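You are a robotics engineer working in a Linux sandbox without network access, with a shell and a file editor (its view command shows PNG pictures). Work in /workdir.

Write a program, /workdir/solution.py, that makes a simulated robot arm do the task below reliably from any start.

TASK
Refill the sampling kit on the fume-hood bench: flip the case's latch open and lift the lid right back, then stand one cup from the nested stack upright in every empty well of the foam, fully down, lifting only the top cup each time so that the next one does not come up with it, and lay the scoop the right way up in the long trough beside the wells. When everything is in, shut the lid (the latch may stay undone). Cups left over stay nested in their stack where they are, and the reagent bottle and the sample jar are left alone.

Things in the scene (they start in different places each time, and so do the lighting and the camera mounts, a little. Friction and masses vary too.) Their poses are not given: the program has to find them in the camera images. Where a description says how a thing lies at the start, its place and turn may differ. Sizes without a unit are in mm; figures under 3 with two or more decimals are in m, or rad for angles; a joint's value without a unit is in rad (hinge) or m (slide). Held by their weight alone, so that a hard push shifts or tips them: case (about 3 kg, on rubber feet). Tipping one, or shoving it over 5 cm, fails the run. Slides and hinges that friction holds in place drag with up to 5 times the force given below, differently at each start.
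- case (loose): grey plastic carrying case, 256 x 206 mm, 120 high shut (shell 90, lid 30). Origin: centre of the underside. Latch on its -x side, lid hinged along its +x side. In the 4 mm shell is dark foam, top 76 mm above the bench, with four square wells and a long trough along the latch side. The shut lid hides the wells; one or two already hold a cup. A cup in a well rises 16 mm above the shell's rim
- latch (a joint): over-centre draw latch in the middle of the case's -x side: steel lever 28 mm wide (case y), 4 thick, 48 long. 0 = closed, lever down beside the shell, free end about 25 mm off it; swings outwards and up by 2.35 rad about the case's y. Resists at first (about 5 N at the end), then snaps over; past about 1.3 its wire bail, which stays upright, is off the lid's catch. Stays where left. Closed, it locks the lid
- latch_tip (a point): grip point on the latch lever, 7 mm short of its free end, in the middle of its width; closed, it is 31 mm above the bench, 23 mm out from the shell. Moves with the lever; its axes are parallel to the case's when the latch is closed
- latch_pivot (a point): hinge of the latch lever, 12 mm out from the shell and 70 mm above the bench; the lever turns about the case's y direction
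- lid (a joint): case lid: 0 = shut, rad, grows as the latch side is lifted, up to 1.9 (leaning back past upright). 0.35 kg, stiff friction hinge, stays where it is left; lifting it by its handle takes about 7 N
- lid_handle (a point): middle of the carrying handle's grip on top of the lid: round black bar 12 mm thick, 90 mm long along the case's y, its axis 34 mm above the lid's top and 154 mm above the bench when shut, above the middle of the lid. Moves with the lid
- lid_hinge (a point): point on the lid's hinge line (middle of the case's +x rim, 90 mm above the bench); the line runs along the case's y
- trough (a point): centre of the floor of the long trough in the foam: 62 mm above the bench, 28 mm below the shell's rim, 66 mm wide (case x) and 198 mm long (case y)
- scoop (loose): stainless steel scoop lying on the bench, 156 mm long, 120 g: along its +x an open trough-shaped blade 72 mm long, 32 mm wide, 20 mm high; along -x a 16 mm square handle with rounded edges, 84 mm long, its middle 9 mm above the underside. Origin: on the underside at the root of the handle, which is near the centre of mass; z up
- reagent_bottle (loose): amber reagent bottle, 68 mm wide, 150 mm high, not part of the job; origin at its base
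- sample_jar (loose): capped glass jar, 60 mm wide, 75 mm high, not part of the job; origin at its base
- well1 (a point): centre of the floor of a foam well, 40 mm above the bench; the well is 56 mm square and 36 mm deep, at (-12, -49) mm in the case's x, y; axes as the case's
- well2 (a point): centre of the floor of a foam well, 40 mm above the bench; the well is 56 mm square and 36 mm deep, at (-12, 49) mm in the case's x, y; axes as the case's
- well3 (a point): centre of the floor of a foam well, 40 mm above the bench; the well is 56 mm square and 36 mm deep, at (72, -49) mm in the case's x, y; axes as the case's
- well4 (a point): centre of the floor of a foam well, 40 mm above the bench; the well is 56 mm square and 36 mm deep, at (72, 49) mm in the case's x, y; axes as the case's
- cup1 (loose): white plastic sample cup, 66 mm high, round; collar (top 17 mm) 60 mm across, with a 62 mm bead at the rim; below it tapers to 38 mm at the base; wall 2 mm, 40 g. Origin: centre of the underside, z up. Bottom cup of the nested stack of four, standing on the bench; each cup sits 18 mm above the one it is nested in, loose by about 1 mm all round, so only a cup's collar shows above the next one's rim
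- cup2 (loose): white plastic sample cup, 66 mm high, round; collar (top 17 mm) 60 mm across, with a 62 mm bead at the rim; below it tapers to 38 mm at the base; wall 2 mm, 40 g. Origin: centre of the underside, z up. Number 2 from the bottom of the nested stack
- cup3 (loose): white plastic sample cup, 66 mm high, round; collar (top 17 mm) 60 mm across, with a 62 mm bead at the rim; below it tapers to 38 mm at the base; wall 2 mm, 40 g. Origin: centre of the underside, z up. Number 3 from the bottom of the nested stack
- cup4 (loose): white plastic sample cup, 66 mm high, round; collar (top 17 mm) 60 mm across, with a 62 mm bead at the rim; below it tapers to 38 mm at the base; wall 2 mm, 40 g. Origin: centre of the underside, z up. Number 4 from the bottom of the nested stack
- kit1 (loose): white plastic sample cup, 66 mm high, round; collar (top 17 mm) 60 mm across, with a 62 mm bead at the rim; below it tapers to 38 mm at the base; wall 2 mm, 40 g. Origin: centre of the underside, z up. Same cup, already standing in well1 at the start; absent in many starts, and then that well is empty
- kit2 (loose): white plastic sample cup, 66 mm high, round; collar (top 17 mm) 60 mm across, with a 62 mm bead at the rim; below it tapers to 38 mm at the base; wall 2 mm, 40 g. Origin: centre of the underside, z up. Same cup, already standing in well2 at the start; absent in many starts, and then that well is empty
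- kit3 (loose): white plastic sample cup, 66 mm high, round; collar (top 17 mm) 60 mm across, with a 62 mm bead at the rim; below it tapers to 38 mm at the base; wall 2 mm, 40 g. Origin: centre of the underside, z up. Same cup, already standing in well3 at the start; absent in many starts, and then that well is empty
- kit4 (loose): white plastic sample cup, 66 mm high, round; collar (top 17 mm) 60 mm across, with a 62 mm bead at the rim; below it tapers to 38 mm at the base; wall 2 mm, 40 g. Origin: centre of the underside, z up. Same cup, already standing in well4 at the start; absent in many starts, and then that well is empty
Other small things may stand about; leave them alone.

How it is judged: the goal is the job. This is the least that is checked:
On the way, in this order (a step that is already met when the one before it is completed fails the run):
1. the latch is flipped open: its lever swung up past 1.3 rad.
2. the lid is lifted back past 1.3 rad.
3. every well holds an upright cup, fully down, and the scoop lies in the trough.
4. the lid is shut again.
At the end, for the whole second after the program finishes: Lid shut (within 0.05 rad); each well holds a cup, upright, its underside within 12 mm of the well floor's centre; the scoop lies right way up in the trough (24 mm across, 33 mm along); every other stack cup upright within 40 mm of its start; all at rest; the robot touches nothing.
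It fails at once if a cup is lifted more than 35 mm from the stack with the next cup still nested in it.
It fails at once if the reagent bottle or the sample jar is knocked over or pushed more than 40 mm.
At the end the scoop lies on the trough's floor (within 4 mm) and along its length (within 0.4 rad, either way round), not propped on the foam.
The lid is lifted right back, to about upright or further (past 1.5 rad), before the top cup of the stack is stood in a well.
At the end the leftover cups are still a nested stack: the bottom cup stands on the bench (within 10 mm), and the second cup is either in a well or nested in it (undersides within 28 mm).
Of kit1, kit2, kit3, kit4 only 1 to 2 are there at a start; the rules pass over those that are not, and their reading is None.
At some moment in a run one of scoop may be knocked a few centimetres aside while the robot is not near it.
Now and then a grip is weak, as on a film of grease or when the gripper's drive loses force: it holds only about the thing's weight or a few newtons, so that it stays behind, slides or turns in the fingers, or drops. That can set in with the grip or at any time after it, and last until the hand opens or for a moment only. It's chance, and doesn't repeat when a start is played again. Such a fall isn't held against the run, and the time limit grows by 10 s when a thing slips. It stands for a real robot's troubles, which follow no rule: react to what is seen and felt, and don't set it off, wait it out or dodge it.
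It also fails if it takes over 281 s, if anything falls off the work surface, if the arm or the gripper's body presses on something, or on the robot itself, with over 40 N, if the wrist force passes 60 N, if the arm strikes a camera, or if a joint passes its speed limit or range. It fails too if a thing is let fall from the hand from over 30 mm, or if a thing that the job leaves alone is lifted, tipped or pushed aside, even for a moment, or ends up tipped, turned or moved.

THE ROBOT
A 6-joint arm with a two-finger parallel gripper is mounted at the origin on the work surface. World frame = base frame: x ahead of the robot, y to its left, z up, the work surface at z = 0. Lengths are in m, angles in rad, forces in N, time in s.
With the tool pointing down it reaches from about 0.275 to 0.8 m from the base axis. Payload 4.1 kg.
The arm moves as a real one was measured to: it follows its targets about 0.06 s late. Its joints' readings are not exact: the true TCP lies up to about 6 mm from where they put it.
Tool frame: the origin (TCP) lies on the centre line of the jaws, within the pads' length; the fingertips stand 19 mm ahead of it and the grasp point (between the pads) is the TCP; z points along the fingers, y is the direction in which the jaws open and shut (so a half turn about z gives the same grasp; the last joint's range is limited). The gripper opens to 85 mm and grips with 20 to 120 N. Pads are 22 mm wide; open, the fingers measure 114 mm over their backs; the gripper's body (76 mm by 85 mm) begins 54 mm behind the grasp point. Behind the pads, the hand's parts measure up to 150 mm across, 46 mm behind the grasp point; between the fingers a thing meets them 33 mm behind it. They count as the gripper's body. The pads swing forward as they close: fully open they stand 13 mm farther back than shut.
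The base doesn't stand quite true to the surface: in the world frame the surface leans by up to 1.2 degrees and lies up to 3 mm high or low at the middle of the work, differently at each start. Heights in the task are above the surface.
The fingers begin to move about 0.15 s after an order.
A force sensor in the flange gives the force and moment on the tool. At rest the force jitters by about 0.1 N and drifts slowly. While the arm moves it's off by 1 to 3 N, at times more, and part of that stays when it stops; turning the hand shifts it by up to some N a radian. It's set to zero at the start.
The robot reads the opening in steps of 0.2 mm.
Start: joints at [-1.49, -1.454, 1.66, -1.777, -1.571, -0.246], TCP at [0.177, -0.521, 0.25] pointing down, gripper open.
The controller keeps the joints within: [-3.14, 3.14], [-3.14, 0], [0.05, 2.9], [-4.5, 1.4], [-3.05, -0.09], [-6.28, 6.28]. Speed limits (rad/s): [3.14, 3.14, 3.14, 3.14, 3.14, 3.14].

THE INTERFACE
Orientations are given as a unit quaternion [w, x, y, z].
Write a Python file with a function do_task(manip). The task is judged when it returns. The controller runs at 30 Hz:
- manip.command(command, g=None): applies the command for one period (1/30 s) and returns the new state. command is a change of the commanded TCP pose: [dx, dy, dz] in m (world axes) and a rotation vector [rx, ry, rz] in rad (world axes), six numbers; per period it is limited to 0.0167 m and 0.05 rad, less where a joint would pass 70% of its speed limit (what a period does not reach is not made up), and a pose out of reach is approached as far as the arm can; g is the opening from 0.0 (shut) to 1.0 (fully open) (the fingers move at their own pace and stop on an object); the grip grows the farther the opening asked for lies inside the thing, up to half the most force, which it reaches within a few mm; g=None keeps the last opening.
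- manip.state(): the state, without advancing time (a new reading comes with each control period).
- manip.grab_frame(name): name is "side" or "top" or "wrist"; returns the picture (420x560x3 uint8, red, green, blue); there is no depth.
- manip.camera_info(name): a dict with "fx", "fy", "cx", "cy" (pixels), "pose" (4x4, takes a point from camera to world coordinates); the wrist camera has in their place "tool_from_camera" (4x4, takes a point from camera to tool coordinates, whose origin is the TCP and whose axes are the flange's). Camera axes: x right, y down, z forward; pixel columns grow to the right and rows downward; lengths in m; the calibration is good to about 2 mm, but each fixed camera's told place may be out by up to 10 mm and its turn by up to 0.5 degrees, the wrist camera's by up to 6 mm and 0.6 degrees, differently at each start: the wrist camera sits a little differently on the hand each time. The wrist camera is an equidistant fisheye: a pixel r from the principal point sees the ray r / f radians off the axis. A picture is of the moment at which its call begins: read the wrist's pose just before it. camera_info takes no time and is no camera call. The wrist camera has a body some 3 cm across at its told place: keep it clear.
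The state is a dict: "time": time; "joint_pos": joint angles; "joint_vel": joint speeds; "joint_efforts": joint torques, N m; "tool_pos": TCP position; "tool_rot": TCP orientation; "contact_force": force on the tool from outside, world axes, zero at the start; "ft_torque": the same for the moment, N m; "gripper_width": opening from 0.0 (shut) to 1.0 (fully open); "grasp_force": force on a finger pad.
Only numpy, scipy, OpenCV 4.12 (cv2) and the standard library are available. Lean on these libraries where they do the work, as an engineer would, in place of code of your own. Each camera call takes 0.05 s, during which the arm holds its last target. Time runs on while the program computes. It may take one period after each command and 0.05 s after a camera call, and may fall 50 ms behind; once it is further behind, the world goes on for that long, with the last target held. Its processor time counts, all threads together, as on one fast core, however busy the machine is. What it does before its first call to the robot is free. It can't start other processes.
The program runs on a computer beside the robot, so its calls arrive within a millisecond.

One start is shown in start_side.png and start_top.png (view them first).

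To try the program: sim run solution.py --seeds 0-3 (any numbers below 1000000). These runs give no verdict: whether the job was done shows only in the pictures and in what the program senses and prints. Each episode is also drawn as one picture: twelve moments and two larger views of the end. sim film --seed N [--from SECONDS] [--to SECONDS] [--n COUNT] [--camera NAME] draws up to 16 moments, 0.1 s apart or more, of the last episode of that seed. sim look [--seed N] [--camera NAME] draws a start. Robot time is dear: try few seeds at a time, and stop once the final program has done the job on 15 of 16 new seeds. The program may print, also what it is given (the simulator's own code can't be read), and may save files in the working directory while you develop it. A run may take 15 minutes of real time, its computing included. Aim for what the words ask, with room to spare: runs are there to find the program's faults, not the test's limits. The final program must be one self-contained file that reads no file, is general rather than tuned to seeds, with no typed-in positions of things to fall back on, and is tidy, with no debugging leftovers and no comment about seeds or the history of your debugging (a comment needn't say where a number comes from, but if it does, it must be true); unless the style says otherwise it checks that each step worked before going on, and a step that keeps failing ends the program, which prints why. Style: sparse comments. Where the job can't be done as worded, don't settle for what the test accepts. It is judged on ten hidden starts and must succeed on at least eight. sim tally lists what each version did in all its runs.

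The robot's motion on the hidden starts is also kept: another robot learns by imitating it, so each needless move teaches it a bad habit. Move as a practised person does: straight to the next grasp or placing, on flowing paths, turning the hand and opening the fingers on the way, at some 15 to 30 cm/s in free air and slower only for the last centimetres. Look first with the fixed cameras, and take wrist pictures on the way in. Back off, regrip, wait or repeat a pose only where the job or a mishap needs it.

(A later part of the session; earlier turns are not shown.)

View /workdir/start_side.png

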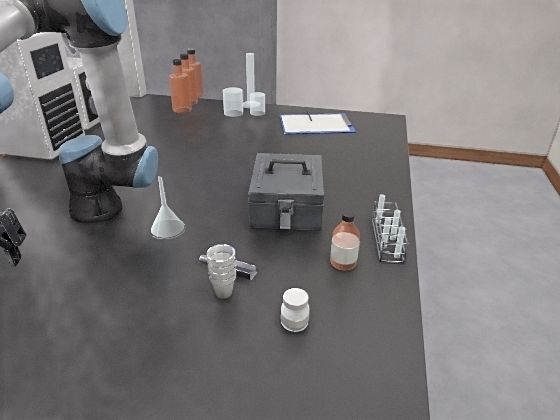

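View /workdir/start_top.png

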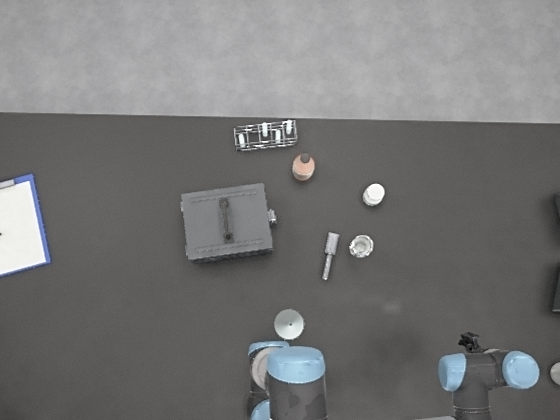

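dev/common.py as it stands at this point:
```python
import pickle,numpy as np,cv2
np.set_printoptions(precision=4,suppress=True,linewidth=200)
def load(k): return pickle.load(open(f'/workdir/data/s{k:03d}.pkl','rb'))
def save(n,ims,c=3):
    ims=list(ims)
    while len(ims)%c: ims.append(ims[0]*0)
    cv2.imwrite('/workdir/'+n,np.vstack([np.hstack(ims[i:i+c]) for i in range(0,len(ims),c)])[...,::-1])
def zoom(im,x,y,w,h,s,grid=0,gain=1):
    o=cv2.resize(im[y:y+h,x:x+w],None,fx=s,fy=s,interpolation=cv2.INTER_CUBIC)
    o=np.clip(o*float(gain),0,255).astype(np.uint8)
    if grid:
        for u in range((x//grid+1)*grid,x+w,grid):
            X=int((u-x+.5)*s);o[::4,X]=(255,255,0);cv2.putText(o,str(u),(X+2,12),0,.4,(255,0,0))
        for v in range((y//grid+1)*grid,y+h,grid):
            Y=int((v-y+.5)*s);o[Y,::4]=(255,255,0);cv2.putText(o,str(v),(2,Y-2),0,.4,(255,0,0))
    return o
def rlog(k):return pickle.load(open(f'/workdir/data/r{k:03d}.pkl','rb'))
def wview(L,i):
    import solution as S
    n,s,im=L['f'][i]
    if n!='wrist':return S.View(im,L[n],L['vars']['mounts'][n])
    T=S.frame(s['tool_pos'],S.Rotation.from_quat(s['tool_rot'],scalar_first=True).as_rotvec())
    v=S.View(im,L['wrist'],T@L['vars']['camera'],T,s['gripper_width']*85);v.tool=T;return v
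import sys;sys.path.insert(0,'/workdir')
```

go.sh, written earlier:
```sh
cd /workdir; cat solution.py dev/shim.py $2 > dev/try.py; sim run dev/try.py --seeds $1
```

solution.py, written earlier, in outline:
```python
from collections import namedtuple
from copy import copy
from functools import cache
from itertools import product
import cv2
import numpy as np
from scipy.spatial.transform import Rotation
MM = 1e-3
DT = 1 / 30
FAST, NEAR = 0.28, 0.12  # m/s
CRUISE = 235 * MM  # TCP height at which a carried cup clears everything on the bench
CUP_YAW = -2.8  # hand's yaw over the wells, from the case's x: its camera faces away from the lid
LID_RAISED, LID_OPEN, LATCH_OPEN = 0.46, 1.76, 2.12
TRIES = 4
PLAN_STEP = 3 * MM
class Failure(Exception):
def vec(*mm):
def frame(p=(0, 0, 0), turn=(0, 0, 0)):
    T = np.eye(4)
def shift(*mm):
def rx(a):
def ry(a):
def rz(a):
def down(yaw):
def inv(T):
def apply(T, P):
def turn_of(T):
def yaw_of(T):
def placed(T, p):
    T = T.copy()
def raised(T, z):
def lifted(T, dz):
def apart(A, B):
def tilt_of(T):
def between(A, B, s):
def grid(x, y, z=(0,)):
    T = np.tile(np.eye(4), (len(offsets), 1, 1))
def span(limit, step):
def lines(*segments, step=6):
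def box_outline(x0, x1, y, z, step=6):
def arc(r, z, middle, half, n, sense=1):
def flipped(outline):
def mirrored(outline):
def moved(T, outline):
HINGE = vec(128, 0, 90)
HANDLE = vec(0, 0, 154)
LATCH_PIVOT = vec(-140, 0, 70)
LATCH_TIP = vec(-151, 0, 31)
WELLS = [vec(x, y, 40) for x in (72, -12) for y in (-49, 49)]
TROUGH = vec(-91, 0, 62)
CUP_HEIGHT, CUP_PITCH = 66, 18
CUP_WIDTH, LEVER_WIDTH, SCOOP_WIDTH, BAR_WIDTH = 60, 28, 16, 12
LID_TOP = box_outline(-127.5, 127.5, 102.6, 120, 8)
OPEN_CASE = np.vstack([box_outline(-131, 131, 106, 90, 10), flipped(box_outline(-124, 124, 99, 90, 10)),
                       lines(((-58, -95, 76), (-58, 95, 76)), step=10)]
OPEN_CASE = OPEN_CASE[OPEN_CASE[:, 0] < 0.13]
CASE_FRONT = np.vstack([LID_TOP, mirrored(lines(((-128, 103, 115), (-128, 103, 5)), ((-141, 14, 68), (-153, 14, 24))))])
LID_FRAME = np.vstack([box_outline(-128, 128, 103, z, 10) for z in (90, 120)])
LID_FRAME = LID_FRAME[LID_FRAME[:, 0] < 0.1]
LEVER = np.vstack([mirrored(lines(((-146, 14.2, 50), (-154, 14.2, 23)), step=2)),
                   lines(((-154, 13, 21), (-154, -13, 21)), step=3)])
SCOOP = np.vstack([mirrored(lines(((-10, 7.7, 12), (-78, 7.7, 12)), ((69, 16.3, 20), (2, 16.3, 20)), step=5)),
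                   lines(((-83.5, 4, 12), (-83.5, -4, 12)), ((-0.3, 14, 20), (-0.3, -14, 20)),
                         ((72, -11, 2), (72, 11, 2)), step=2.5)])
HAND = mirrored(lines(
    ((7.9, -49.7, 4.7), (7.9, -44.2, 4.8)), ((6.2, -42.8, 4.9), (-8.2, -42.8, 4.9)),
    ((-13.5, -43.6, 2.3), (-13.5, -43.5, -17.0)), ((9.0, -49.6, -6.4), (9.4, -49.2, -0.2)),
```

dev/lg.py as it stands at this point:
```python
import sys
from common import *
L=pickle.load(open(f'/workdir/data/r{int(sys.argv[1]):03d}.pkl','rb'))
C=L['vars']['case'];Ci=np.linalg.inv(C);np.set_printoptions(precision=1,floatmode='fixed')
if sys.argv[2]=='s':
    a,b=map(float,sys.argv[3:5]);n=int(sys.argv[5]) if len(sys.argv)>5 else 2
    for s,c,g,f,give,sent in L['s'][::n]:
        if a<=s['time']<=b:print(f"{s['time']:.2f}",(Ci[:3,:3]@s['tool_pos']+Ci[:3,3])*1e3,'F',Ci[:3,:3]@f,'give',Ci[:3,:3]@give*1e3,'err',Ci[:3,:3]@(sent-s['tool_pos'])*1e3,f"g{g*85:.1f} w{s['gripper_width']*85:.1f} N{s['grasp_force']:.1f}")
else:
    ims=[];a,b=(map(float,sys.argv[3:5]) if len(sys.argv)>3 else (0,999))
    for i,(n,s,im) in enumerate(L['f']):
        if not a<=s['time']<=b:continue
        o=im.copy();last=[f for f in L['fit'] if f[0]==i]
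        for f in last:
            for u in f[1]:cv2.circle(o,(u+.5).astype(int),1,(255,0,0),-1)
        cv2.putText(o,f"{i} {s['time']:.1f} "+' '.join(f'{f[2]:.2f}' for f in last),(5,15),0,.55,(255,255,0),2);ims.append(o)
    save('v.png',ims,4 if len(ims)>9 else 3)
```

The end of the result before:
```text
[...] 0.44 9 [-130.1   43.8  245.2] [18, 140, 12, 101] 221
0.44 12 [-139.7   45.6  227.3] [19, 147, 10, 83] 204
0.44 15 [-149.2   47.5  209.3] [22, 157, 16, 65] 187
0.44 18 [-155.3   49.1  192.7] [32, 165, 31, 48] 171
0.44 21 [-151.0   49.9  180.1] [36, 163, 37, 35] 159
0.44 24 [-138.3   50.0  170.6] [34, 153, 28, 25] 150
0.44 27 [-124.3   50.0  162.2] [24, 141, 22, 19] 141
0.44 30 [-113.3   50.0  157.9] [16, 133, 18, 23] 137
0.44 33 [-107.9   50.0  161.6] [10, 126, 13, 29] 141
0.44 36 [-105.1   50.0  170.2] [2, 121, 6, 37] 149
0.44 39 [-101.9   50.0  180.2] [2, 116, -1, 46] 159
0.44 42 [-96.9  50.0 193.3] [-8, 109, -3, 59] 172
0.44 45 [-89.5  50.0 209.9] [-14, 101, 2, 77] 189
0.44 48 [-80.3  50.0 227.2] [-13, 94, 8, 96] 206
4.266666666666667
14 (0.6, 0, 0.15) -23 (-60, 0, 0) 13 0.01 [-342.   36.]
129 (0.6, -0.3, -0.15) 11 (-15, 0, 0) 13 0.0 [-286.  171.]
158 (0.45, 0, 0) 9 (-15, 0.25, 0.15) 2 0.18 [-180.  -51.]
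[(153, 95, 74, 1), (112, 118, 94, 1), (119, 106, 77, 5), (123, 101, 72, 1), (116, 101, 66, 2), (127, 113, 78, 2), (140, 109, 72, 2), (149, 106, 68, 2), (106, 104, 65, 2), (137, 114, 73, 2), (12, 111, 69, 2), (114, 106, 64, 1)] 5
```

```bash
cd /workdir; for s in 13 143 158; do dev/go.sh $s | grep -v "held\|seat\|rim"; done; cd dev; python3 lg.py 20 s 4.8 7.2 5 | cut -c1-55; cat pk.py
```

```text
seed 13: ran (47.35 s, 0.28 s of it while the program computed)
  peaks (forces smoothed over 0.04 s; joint_speed as a share of its limit): {'wrist_N': 13.95, 'joint_speed': 0.54}
  printed:
    [0.4] stack [116, 60] 2
    [0.4] latch (0.6, 0, 0) 0.013
    [3.2] case 1.0 [-7.561 16.491  3.761] [ 7.641 -6.288 29.734]
    [7.4] angle 1.44
    [8.6] case 1.0 [-0.316  0.579  0.369] [ 0.997  1.306 -0.616]
    [11.1] lid 0.43
    [15.5] angle 1.75
    [16.3] case 0.779 [ 2.944 -1.396 -0.417] [-0.225  0.304  0.754]
    [16.3] wells [0.717 1.748 0.658 1.622]
    [16.3] cup yaw -2.8 0.025
    [24.2] placed 0.846 [ 0.448 -0.237  2.269] 0.008
    [24.7] cup yaw -2.8 0.025
    [32.5] placed 0.818 [ 0.33  -0.531  1.803] 0.018
    [33.0] scoop (-15, 0, 0, 0) 0.013
    [34.4] scoop seen [0.75, 0.79] [-344.745   53.18     1.803] [2.201 3.116 1.805]
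    [34.4] scoop (-15, 0, 0, 0) 0.013
    [35.9] grasp [-0.087  0.014  0.131] [-0.374  0.256 -1.7  ]
    [36.6] free [0. 0. 0.] 0.006
    [40.2] laid 0.844 [0.123 0.103 2.281] [ 0.004  0.008 -0.002]
    [46.0] shut 0.989 [ 0.     0.006 -0.003] [-1.52   2.505  0.104]
    log 20
seed 13 drawn, picture: /workdir/pics/film_106_13.png
1 run
seed 143: ran (65.4 s, 0.22 s of it while the program computed)
  peaks (forces smoothed over 0.04 s; joint_speed as a share of its limit): {'wrist_N': 14.29, 'joint_speed': 0.6}
  printed:
    [0.2] stack [103, 54] 3
    [0.2] latch (0.6, 0, 0) 0.013
    [2.9] case 0.991 [-1.491  5.751  2.967] [ -7.255 -18.568  26.101]
    [7.0] angle 1.2
    [9.6] angle 1.88
    [10.9] case 0.956 [0.953 0.262 2.342] [  3.387   1.398 -14.292]
    [13.5] lid 0.444
    [17.8] angle 1.78
    [18.6] case 0.604 [-2.954 -2.774 -2.162] [-0.087  0.254 15.695]
    [18.6] wells [1.748 0.627 1.767 0.64 ]
    [18.6] cup yaw -2.8 0.025
    [27.9] placed 0.896 [-4.787 -0.23   3.934] 0.036
    [28.4] cup yaw -2.8 0.025
    [37.8] placed 0.923 [-0.668  0.203  4.657] 0.027
    [38.2] scoop (-15, 0.5, 0, 3.141592653589793) 0.013
    [40.3] scoop seen [0.58, 0.51] [-474.372 -227.575   -0.157] [11.503  3.475 -0.026]
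    [43.0] scoop (-30, 0, 0, 3.141592653589793) 0.013
    [45.5] scoop seen [0.31, 0.42] [-444.18  -168.861    0.24 ] [8.195 5.604 0.401]
    [48.2] scoop (-30, 0, 0, 3.141592653589793) 0.013
    [50.7] scoop seen [0.36, 0.32] [-444.073 -169.181    0.183] [5.504 5.739 0.334]
    [53.5] scoop (-30, 0, 0, 3.141592653589793) 0.013
    [56.0] scoop seen [0.36, 0.28] [-443.519 -169.4      0.281] [5.676 6.307 0.445]
    [58.7] scoop (-30, 0, 0, 3.141592653589793) 0.013
    [61.3] scoop seen [0.32, 0.27] [-443.944 -169.144    0.292] [5.456 5.862 0.446]
    [64.0] Stopped: the scoop could not be laid in the trough.
    log 21
seed 143 drawn, picture: /workdir/pics/film_107_143.png
1 run
seed 158: ran (55.79 s, 0.36 s of it while the program computed)
  peaks (forces smoothed over 0.04 s; joint_speed as a share of its limit): {'wrist_N': 23.54, 'joint_speed': 0.54}
  printed:
    [0.3] stack [116, 56] 2
    [0.3] latch (0.45, 0, 0) 0.009
    [2.7] case 1.0 [ 8.916 -4.583  1.313] [ 1.233  5.707 17.458]
    [5.5] angle 0.28
    [7.4] angle 0.32
    [10.6] angle 1.92
    [11.7] case 0.902 [-3.209  0.902  1.141] [ 4.048  1.294 -6.88 ]
    [14.3] lid 0.464
    [18.6] angle 1.83
    [19.4] case 0.84 [ 2.081 -0.66  -1.651] [0.083 0.659 7.944]
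    [19.4] wells [1.675 0.706 0.639 0.664]
    [19.4] cup yaw -2.8 0.025
    [25.6] placed 0.788 [-0.617  0.143  3.665] 0.007
    [26.1] cup yaw -2.8 0.025
    [29.5] STAYED
    [29.5] cup yaw -2.8 0.025
    [34.6] placed 0.862 [ 0.47  -0.154  2.405] 0.006
    [35.1] cup yaw -2.8 0.025
    [41.2] placed 0.844 [0.595 0.395 3.436] 0.015
    [41.8] scoop (-15, 0.25, 0.15, 0) -0.0
    [42.9] scoop seen [0.82, 0.79] [-175.887  -54.761    1.   ] [6.62  4.656 0.927]
    [43.0] scoop (-15, 0.25, 0.3, 0) 0.005
    [44.5] grasp [-0.041  0.001  0.076] [-0.265  0.371 -1.422]
    [45.2] free [-0.   -0.04  0.  ] 0.006
    [48.5] laid 0.805 [-4.225  2.721  3.754] [ 0.003  0.009 -0.002]
    [54.4] shut 0.978 [ 0.001 -0.007 -0.001] [0.929 2.206 1.458]
    WEAK at 29.25 after 0.13 [(27.0, 58.9), (2.7, 59.4)]
    log 22
seed 158 drawn, picture: /workdir/pics/film_108_158.png
1 run
4.83 [-158.8    0.9   38.2] F [-0.2  0.2  0.3] give [0.
4.99 [-158.8    0.8   38.3] F [-0.1 -0.3  0.2] give [0.
5.16 [-158.9    0.6   38.3] F [-0.6 -2.0  0.3] give [ 0
5.33 [-160.4    0.8   38.9] F [ 4.2 -4.1 -2.2] give [ 0
5.49 [-166.8    1.2   42.3] F [ 9.7 -1.8 -8.0] give [ 0
5.66 [-174.1    1.3   48.7] F [ 8.2 -0.4 -7.1] give [ 0
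5.83 [-180.0    1.3   56.7] F [ 5.7  0.2 -7.0] give [ 0
5.99 [-184.0    1.4   65.9] F [ 4.4  0.4 -7.0] give [ 0
6.16 [-185.6    1.4   75.7] F [ 2.6  0.7 -8.7] give [ 0
6.33 [-184.7    1.4   85.7] F [ 0.5  0.7 -8.8] give [ 0
6.49 [-181.5    1.4   95.3] F [-3.4  1.8 -6.9] give [ 0
6.66 [-176.3    1.2  103.8] F [-6.9  3.2 -3.0] give [ 0
6.83 [-172.9    1.2  107.8] F [-8.1  4.1 -0.3] give [0.
6.99 [-172.6    1.2  108.0] F [-7.0  3.1 -0.9] give [0.
7.16 [-172.2    1.0  108.9] F [ 0.5 -0.3 -0.0] give [0.
from common import *
for k in sys.argv[1:]:
    L=rlog(int(k));F=np.array([np.linalg.norm(s[3]) for s in L['s']]);t=np.array([s[0]['time'] for s in L['s']])
    print(k,[(round(float(t[i]),1),int(F[i])) for i in range(len(F)) if F[i]>12 and F[i]==F[max(0,i-20):i+20].max()])
```

```bash
cd /workdir/dev; python3 lg.py 21 f 2 48; cp ../v.png ../v1.png; python3 lg.py 22 f 2 12; python3 lg.py 22 s 3.6 10.5 3 | cut -c1-55,100-
```

View /workdir/v1.png

View /workdir/v.png

```text
3.60 [-169.5    0.3   85.8] F [-0.2 -1.2 -0.2] give [0.N0.0
3.70 [-167.2    0.3   70.4] F [-0.4 -0.5 -1.2] give [0.N0.0
3.80 [-163.2    0.3   58.7] F [ 0.1 -0.3 -0.6] give [0.N0.0
3.90 [-159.1    0.2   50.1] F [ 0.2 -0.3 -1.0] give [0.N0.0
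4.00 [-156.1    0.2   43.9] F [ 0.0 -0.4 -0.1] give [0.N0.0
4.10 [-154.3    0.2   40.4] F [-0.2 -0.6 -0.3] give [0.N0.0
4.20 [-153.8    0.2   39.3] F [-0.1  0.3 -0.2] give [0.N0.0
4.30 [-153.8    0.1   39.3] F [-0.0  0.1  0.1] give [0.N0.0
4.40 [-153.8    0.1   39.3] F [-0.0  0.1 -0.0] give [0.N0.0
4.50 [-153.9   -0.0   39.4] F [-0.3 -0.8  1.2] give [0.N28.0
4.60 [-153.9   -0.0   39.4] F [-0.4 -1.1  1.1] give [0.N28.0
4.70 [-154.3    0.0   39.5] F [ 1.0 -1.5 -0.3] give [0.N27.9
4.80 [-156.0    0.2   40.2] F [ 6.9 -3.9 -5.8] give [-0.9 N27.3
4.90 [-160.2    0.8   41.7] F [  7.4  -0.9 -13.2] give w26.9 N26.8
5.00 [-162.9    0.8   43.0] F [  5.8   0.1 -14.5] give w26.9 N26.7
5.10 [-163.3    0.4   43.3] F [ 1.4  0.9 -1.6] give [-0.8 N0.0
5.20 [-163.7    0.2   44.0] F [ 0.3 -0.1 -0.3] give [-0.0 N0.0
5.30 [-164.7    0.2   46.3] F [ 0.3 -0.0 -0.6] give [-0.0 N0.0
5.40 [-167.9    0.3   53.3] F [-0.0  0.6 -1.2] give [-0.0 N0.0
5.55 [-172.4    0.4   63.2] F [ 0.2 -0.3 -0.3] give [-0.0 N0.0
5.65 [-176.0    0.1   70.5] F [-1.3 -0.0  1.7] give [-0.0 N0.0
5.75 [-175.5   -0.0   68.9] F [-1.1  0.2  2.0] give [-0.0 N0.0
5.85 [-171.8    0.1   60.6] F [-0.7  0.3  1.8] give [-0.0 N0.0
5.95 [-168.2    0.2   52.9] F [-0.0  0.4  1.1] give [-0.0 N0.0
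6.05 [-165.8    0.2   47.9] F [-0.7 -0.0  1.3] give [-0.0 N0.0
6.15 [-164.5    0.2   44.9] F [-0.7 -0.0  0.6] give [-0.0 N0.0
6.25 [-164.0    0.2   43.9] F [0.2 0.3 0.4] give [-0.0 N0.0
6.35 [-164.0    0.1   43.9] F [0.1 0.2 0.6] give [-0.0 N0.0
6.45 [-164.1    0.1   43.9] F [0.1 0.5 0.5] give [-0.0 0
6.55 [-164.0    0.5   43.9] F [0.7 5.1 4.8] give [-0.0 N25.3
6.65 [-164.0    0.6   43.9] F [0.6 3.7 3.1] give [-0.0 N25.2
6.75 [-164.4    0.7   44.1] F [1.2 2.7 0.6] give [-0.0 N25.0
6.85 [-166.3    0.8   45.4] F [  4.5  -0.8 -10.4] give w26.9 N24.4
6.95 [-168.0    0.9   46.8] F [  3.9  -0.3 -13.9] give w26.9 N24.4
7.05 [-168.3    0.5   47.2] F [ 1.3  1.1 -1.4] give [-0.8 N0.0
7.15 [-168.6    0.4   47.7] F [ 0.2 -0.0  0.0] give [-0.0 N0.0
7.25 [-169.6    0.5   50.0] F [ 0.9  0.4 -0.5] give [-0.0 N0.0
7.35 [-172.7    0.5   57.1] F [ 0.0 -0.9 -1.1] give [-0.0 N0.0
7.50 [-177.0    0.5   67.0] F [ 0.5  0.3 -0.4] give [-0.0 N0.0
7.60 [-179.4    0.2   73.3] F [-0.7 -0.4  2.3] give [-0N0.0
7.70 [-177.4    0.1   70.4] F [-0.6  0.0  2.8] give [-0.0 N0.0
7.80 [-173.0    0.2   61.5] F [0.2 0.3 1.2] give [-0.0 N0.0
7.90 [-169.2    0.2   53.4] F [-0.4 -0.1  1.1] give [-0.0 N0.0
8.00 [-166.8    0.2   48.0] F [-0.2  0.4  0.8] give [-0.0 N0.0
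8.10 [-165.5    0.2   45.3] F [-0.5  0.5  1.0] give [-0.0 N0.0
8.20 [-165.3    0.2   44.8] F [-0.2 -0.1  0.1] give [-0.0 N0.0
8.30 [-165.4    0.1   44.8] F [-0.2 -0.2  0.3] give [-0.6 N0.0
8.40 [-165.3    0.4   44.8] F [0.2 0.0 0.2] give [-0.0 N15.4
8.50 [-165.3    0.5   44.8] F [0.7 4.3 3.2] give [0.0 0.6
8.60 [-165.4    0.6   44.8] F [0.8 3.5 2.4] give [0.0 0.6
8.70 [-166.2    0.7   45.4] F [ 1.7  1.6 -2.5] give [0.N26.1
8.80 [-168.8    0.9   47.6] F [  5.7  -1.5 -13.8] give .9 N25.8
8.90 [-172.7    0.9   51.8] F [  3.9  -0.5 -12.1] give .9 N25.4
9.00 [-176.2    0.9   56.8] F [  2.1  -0.5 -10.8] give .9 N25.2
9.10 [-179.0    0.9   62.3] F [  1.2   0.3 -10.4] give .9 N24.9
9.20 [-180.8    0.9   68.1] F [ 0.7  0.2 -9.8] give [0.N24.6
9.30 [-181.7    0.9   74.1] F [-0.1 -0.1 -9.4] give [0.N24.4
9.40 [-181.8    0.9   80.2] F [-0.9 -0.2 -9.5] give [0.N23.9
9.50 [-181.0    0.9   86.3] F [-2.1 -0.5 -9.2] give [0.N23.3
9.60 [-179.4    0.8   92.2] F [-2.9  0.2 -8.2] give [0.N22.3
9.70 [-176.9    0.8   97.9] F [-6.1  0.6 -6.1] give [0.N21.4
9.80 [-173.7    0.7  103.1] F [-6.4  0.9 -5.2] give [0.N20.6
9.90 [-170.7    0.7  106.9] F [-5.8  0.9 -2.5] give [0.N20.0
10.00 [-169.2    0.6  108.6] F [-5.2  1.0 -1.8] give [0 N19.9
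10.10 [-169.0    0.6  108.7] F [-6.4  1.1 -1.8] give [0 N19.9
10.20 [-168.6    0.6  108.7] F [-0.5  0.7 -0.4] give [0 N0.0
10.30 [-168.4    0.6  108.9] F [-0.0  0.3 -0.0] give [0 N0.0
10.40 [-168.9    0.7  111.4] F [-0.1 -0.4 -0.5] give [0 N0.0
10.50 [-170.4    0.7  118.9] F [-0.4 -0.1 -0.5] give [0 N0.0
```

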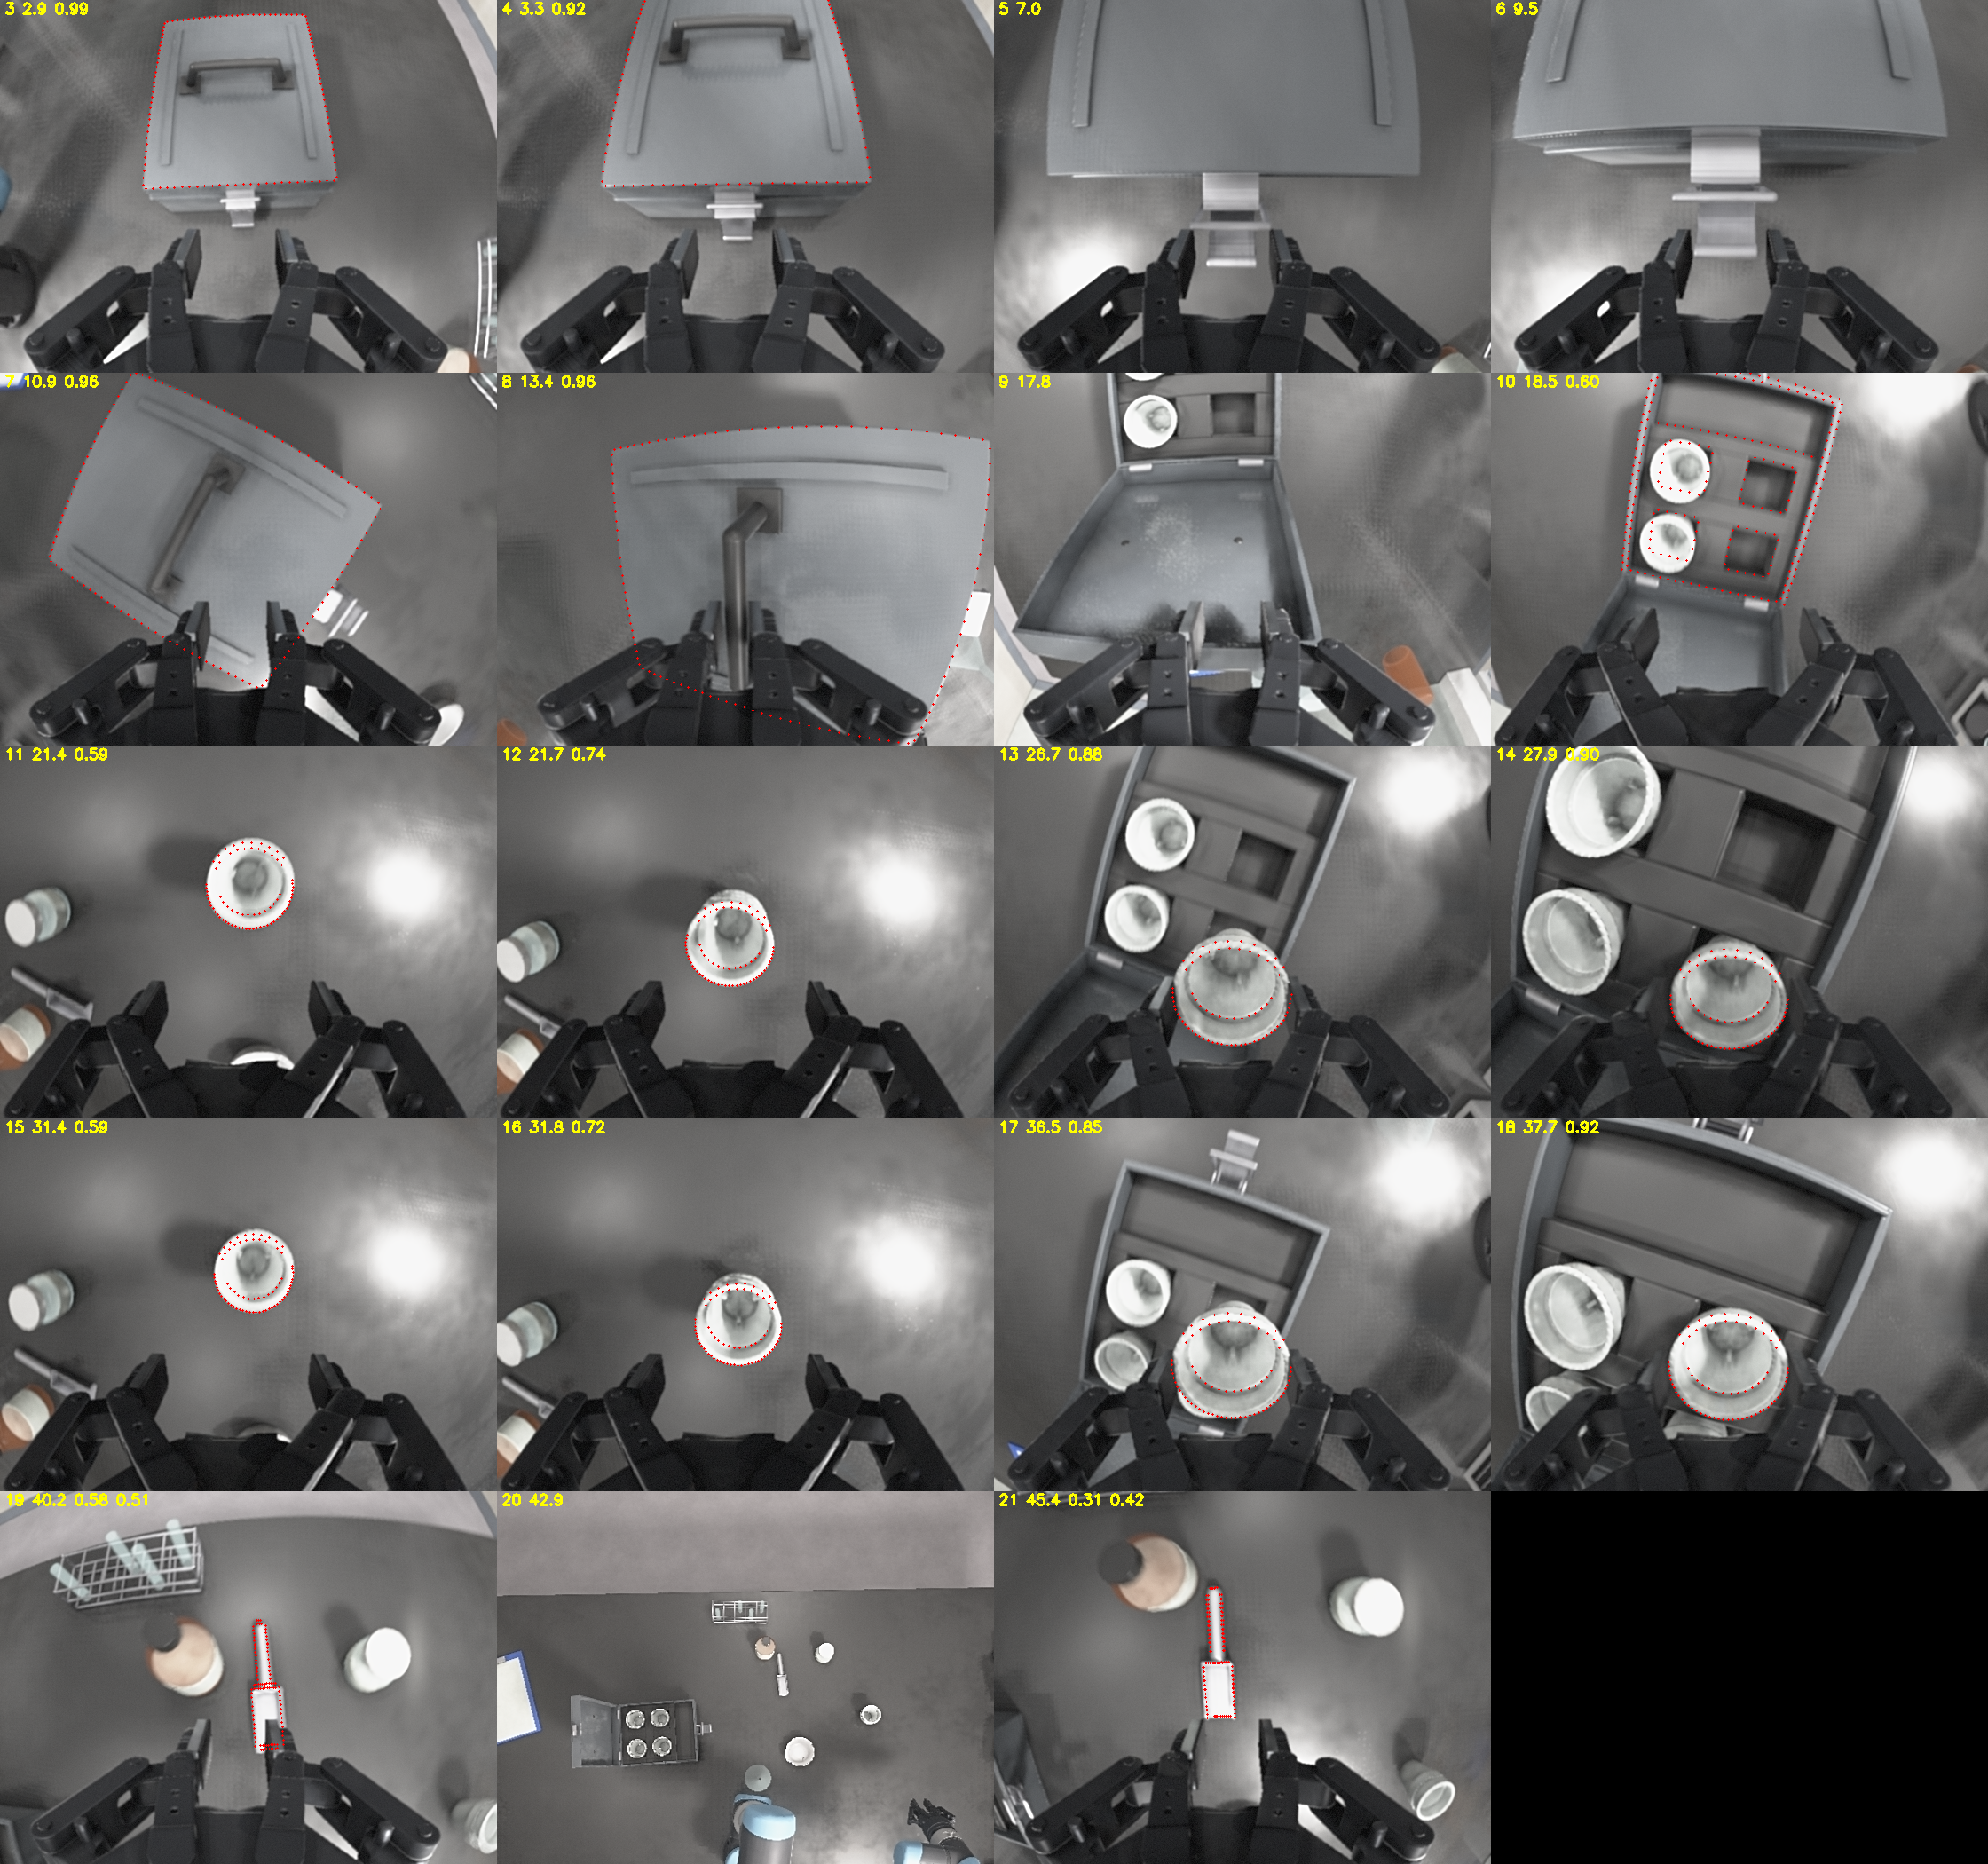

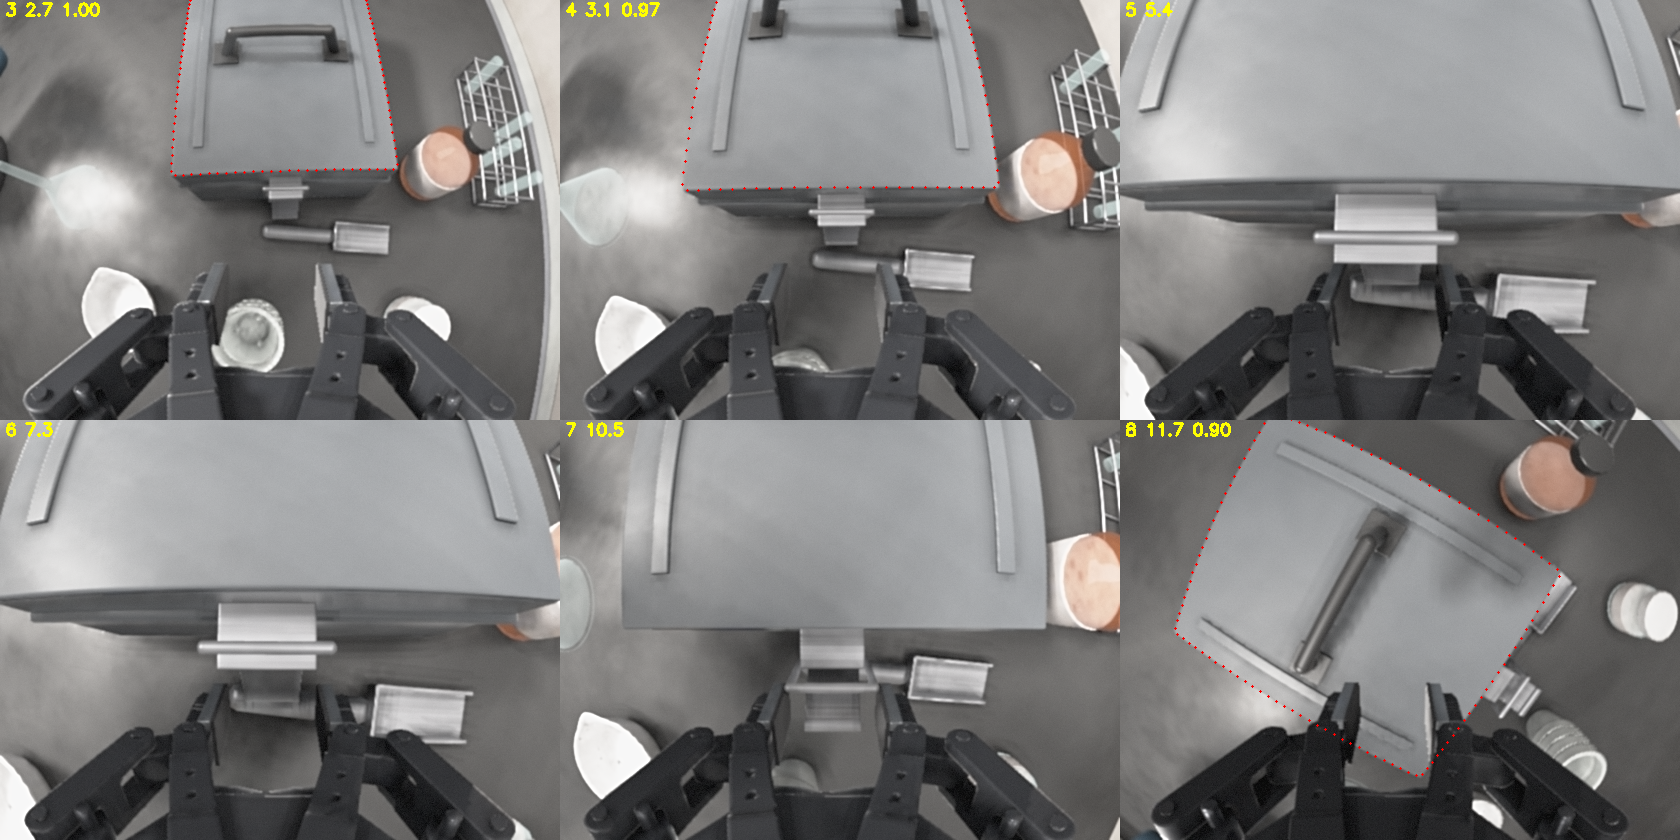

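```bash
cd /workdir/dev; cat > t26.py <<'E'
from common import *
from solution import *
ims=[]
for k,i in ((21,21),(21,19),(20,-3),(22,-4),(15,28)):
    L=rlog(k);i%=len(L['f']);f=max([f for f in L['fit'] if f[0]==i],key=lambda f:f[2]);c=f[1].mean(0).astype(int)
    x,y=c[0]-50,c[1]-110
    o=zoom(L['f'][i][2],x,y,100,220,4)
    for u in f[1]:cv2.circle(o,((u-(x,y)+.5)*4).astype(int),1,(255,0,0),-1)
    cv2.putText(o,f'{f[2]:.2f}',(5,20),0,.7,(255,255,0),2);ims.append(o)
save('v.png',ims,5)
E
python3 t26.py; sim tally | tail -12
```

View /workdir/v.png

```text
version 9, dev/try.py: 2 runs, on seeds 2,158; peak wrist force 19 N, highest fall 4 mm, largest shift of a thing to be left alone 0 mm
version 10, dev/try.py: 1 runs, on seeds 5; peak wrist force 14 N, highest fall 0 mm, largest shift of a thing to be left alone 0 mm
version 11, dev/try.py: 1 runs, on seeds 6; peak wrist force 62 N, highest fall 0 mm, largest shift of a thing to be left alone 0 mm
version 12, dev/try.py: 1 runs, on seeds 6; peak wrist force 28 N, highest fall 0 mm, largest shift of a thing to be left alone 0 mm
version 13, dev/try.py: 1 runs, on seeds 6; peak wrist force 14 N, highest fall 116 mm, largest shift of a thing to be left alone 0 mm
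version 14, dev/try.py: 1 runs, on seeds 6; peak wrist force 14 N, highest fall 36 mm, largest shift of a thing to be left alone 0 mm
version 15, dev/try.py: 1 runs, on seeds 6; peak wrist force 14 N, highest fall 29 mm, largest shift of a thing to be left alone 0 mm
version 16, dev/try.py: 1 runs, on seeds 6; peak wrist force 14 N, highest fall 36 mm, largest shift of a thing to be left alone 0 mm
version 17, dev/try.py: 3 runs, on seeds 115,129,141; peak wrist force 17 N, highest fall 8 mm, largest shift of a thing to be left alone 6 mm
version 18, dev/try.py: 1 runs, on seeds 129; peak wrist force 20 N, highest fall 0 mm, largest shift of a thing to be left alone 0 mm
version 19, dev/try.py: 3 runs, on seeds 13,143,158; peak wrist force 24 N, highest fall 3 mm, largest shift of a thing to be left alone 0 mm
The program as it stands hasn't run.
```

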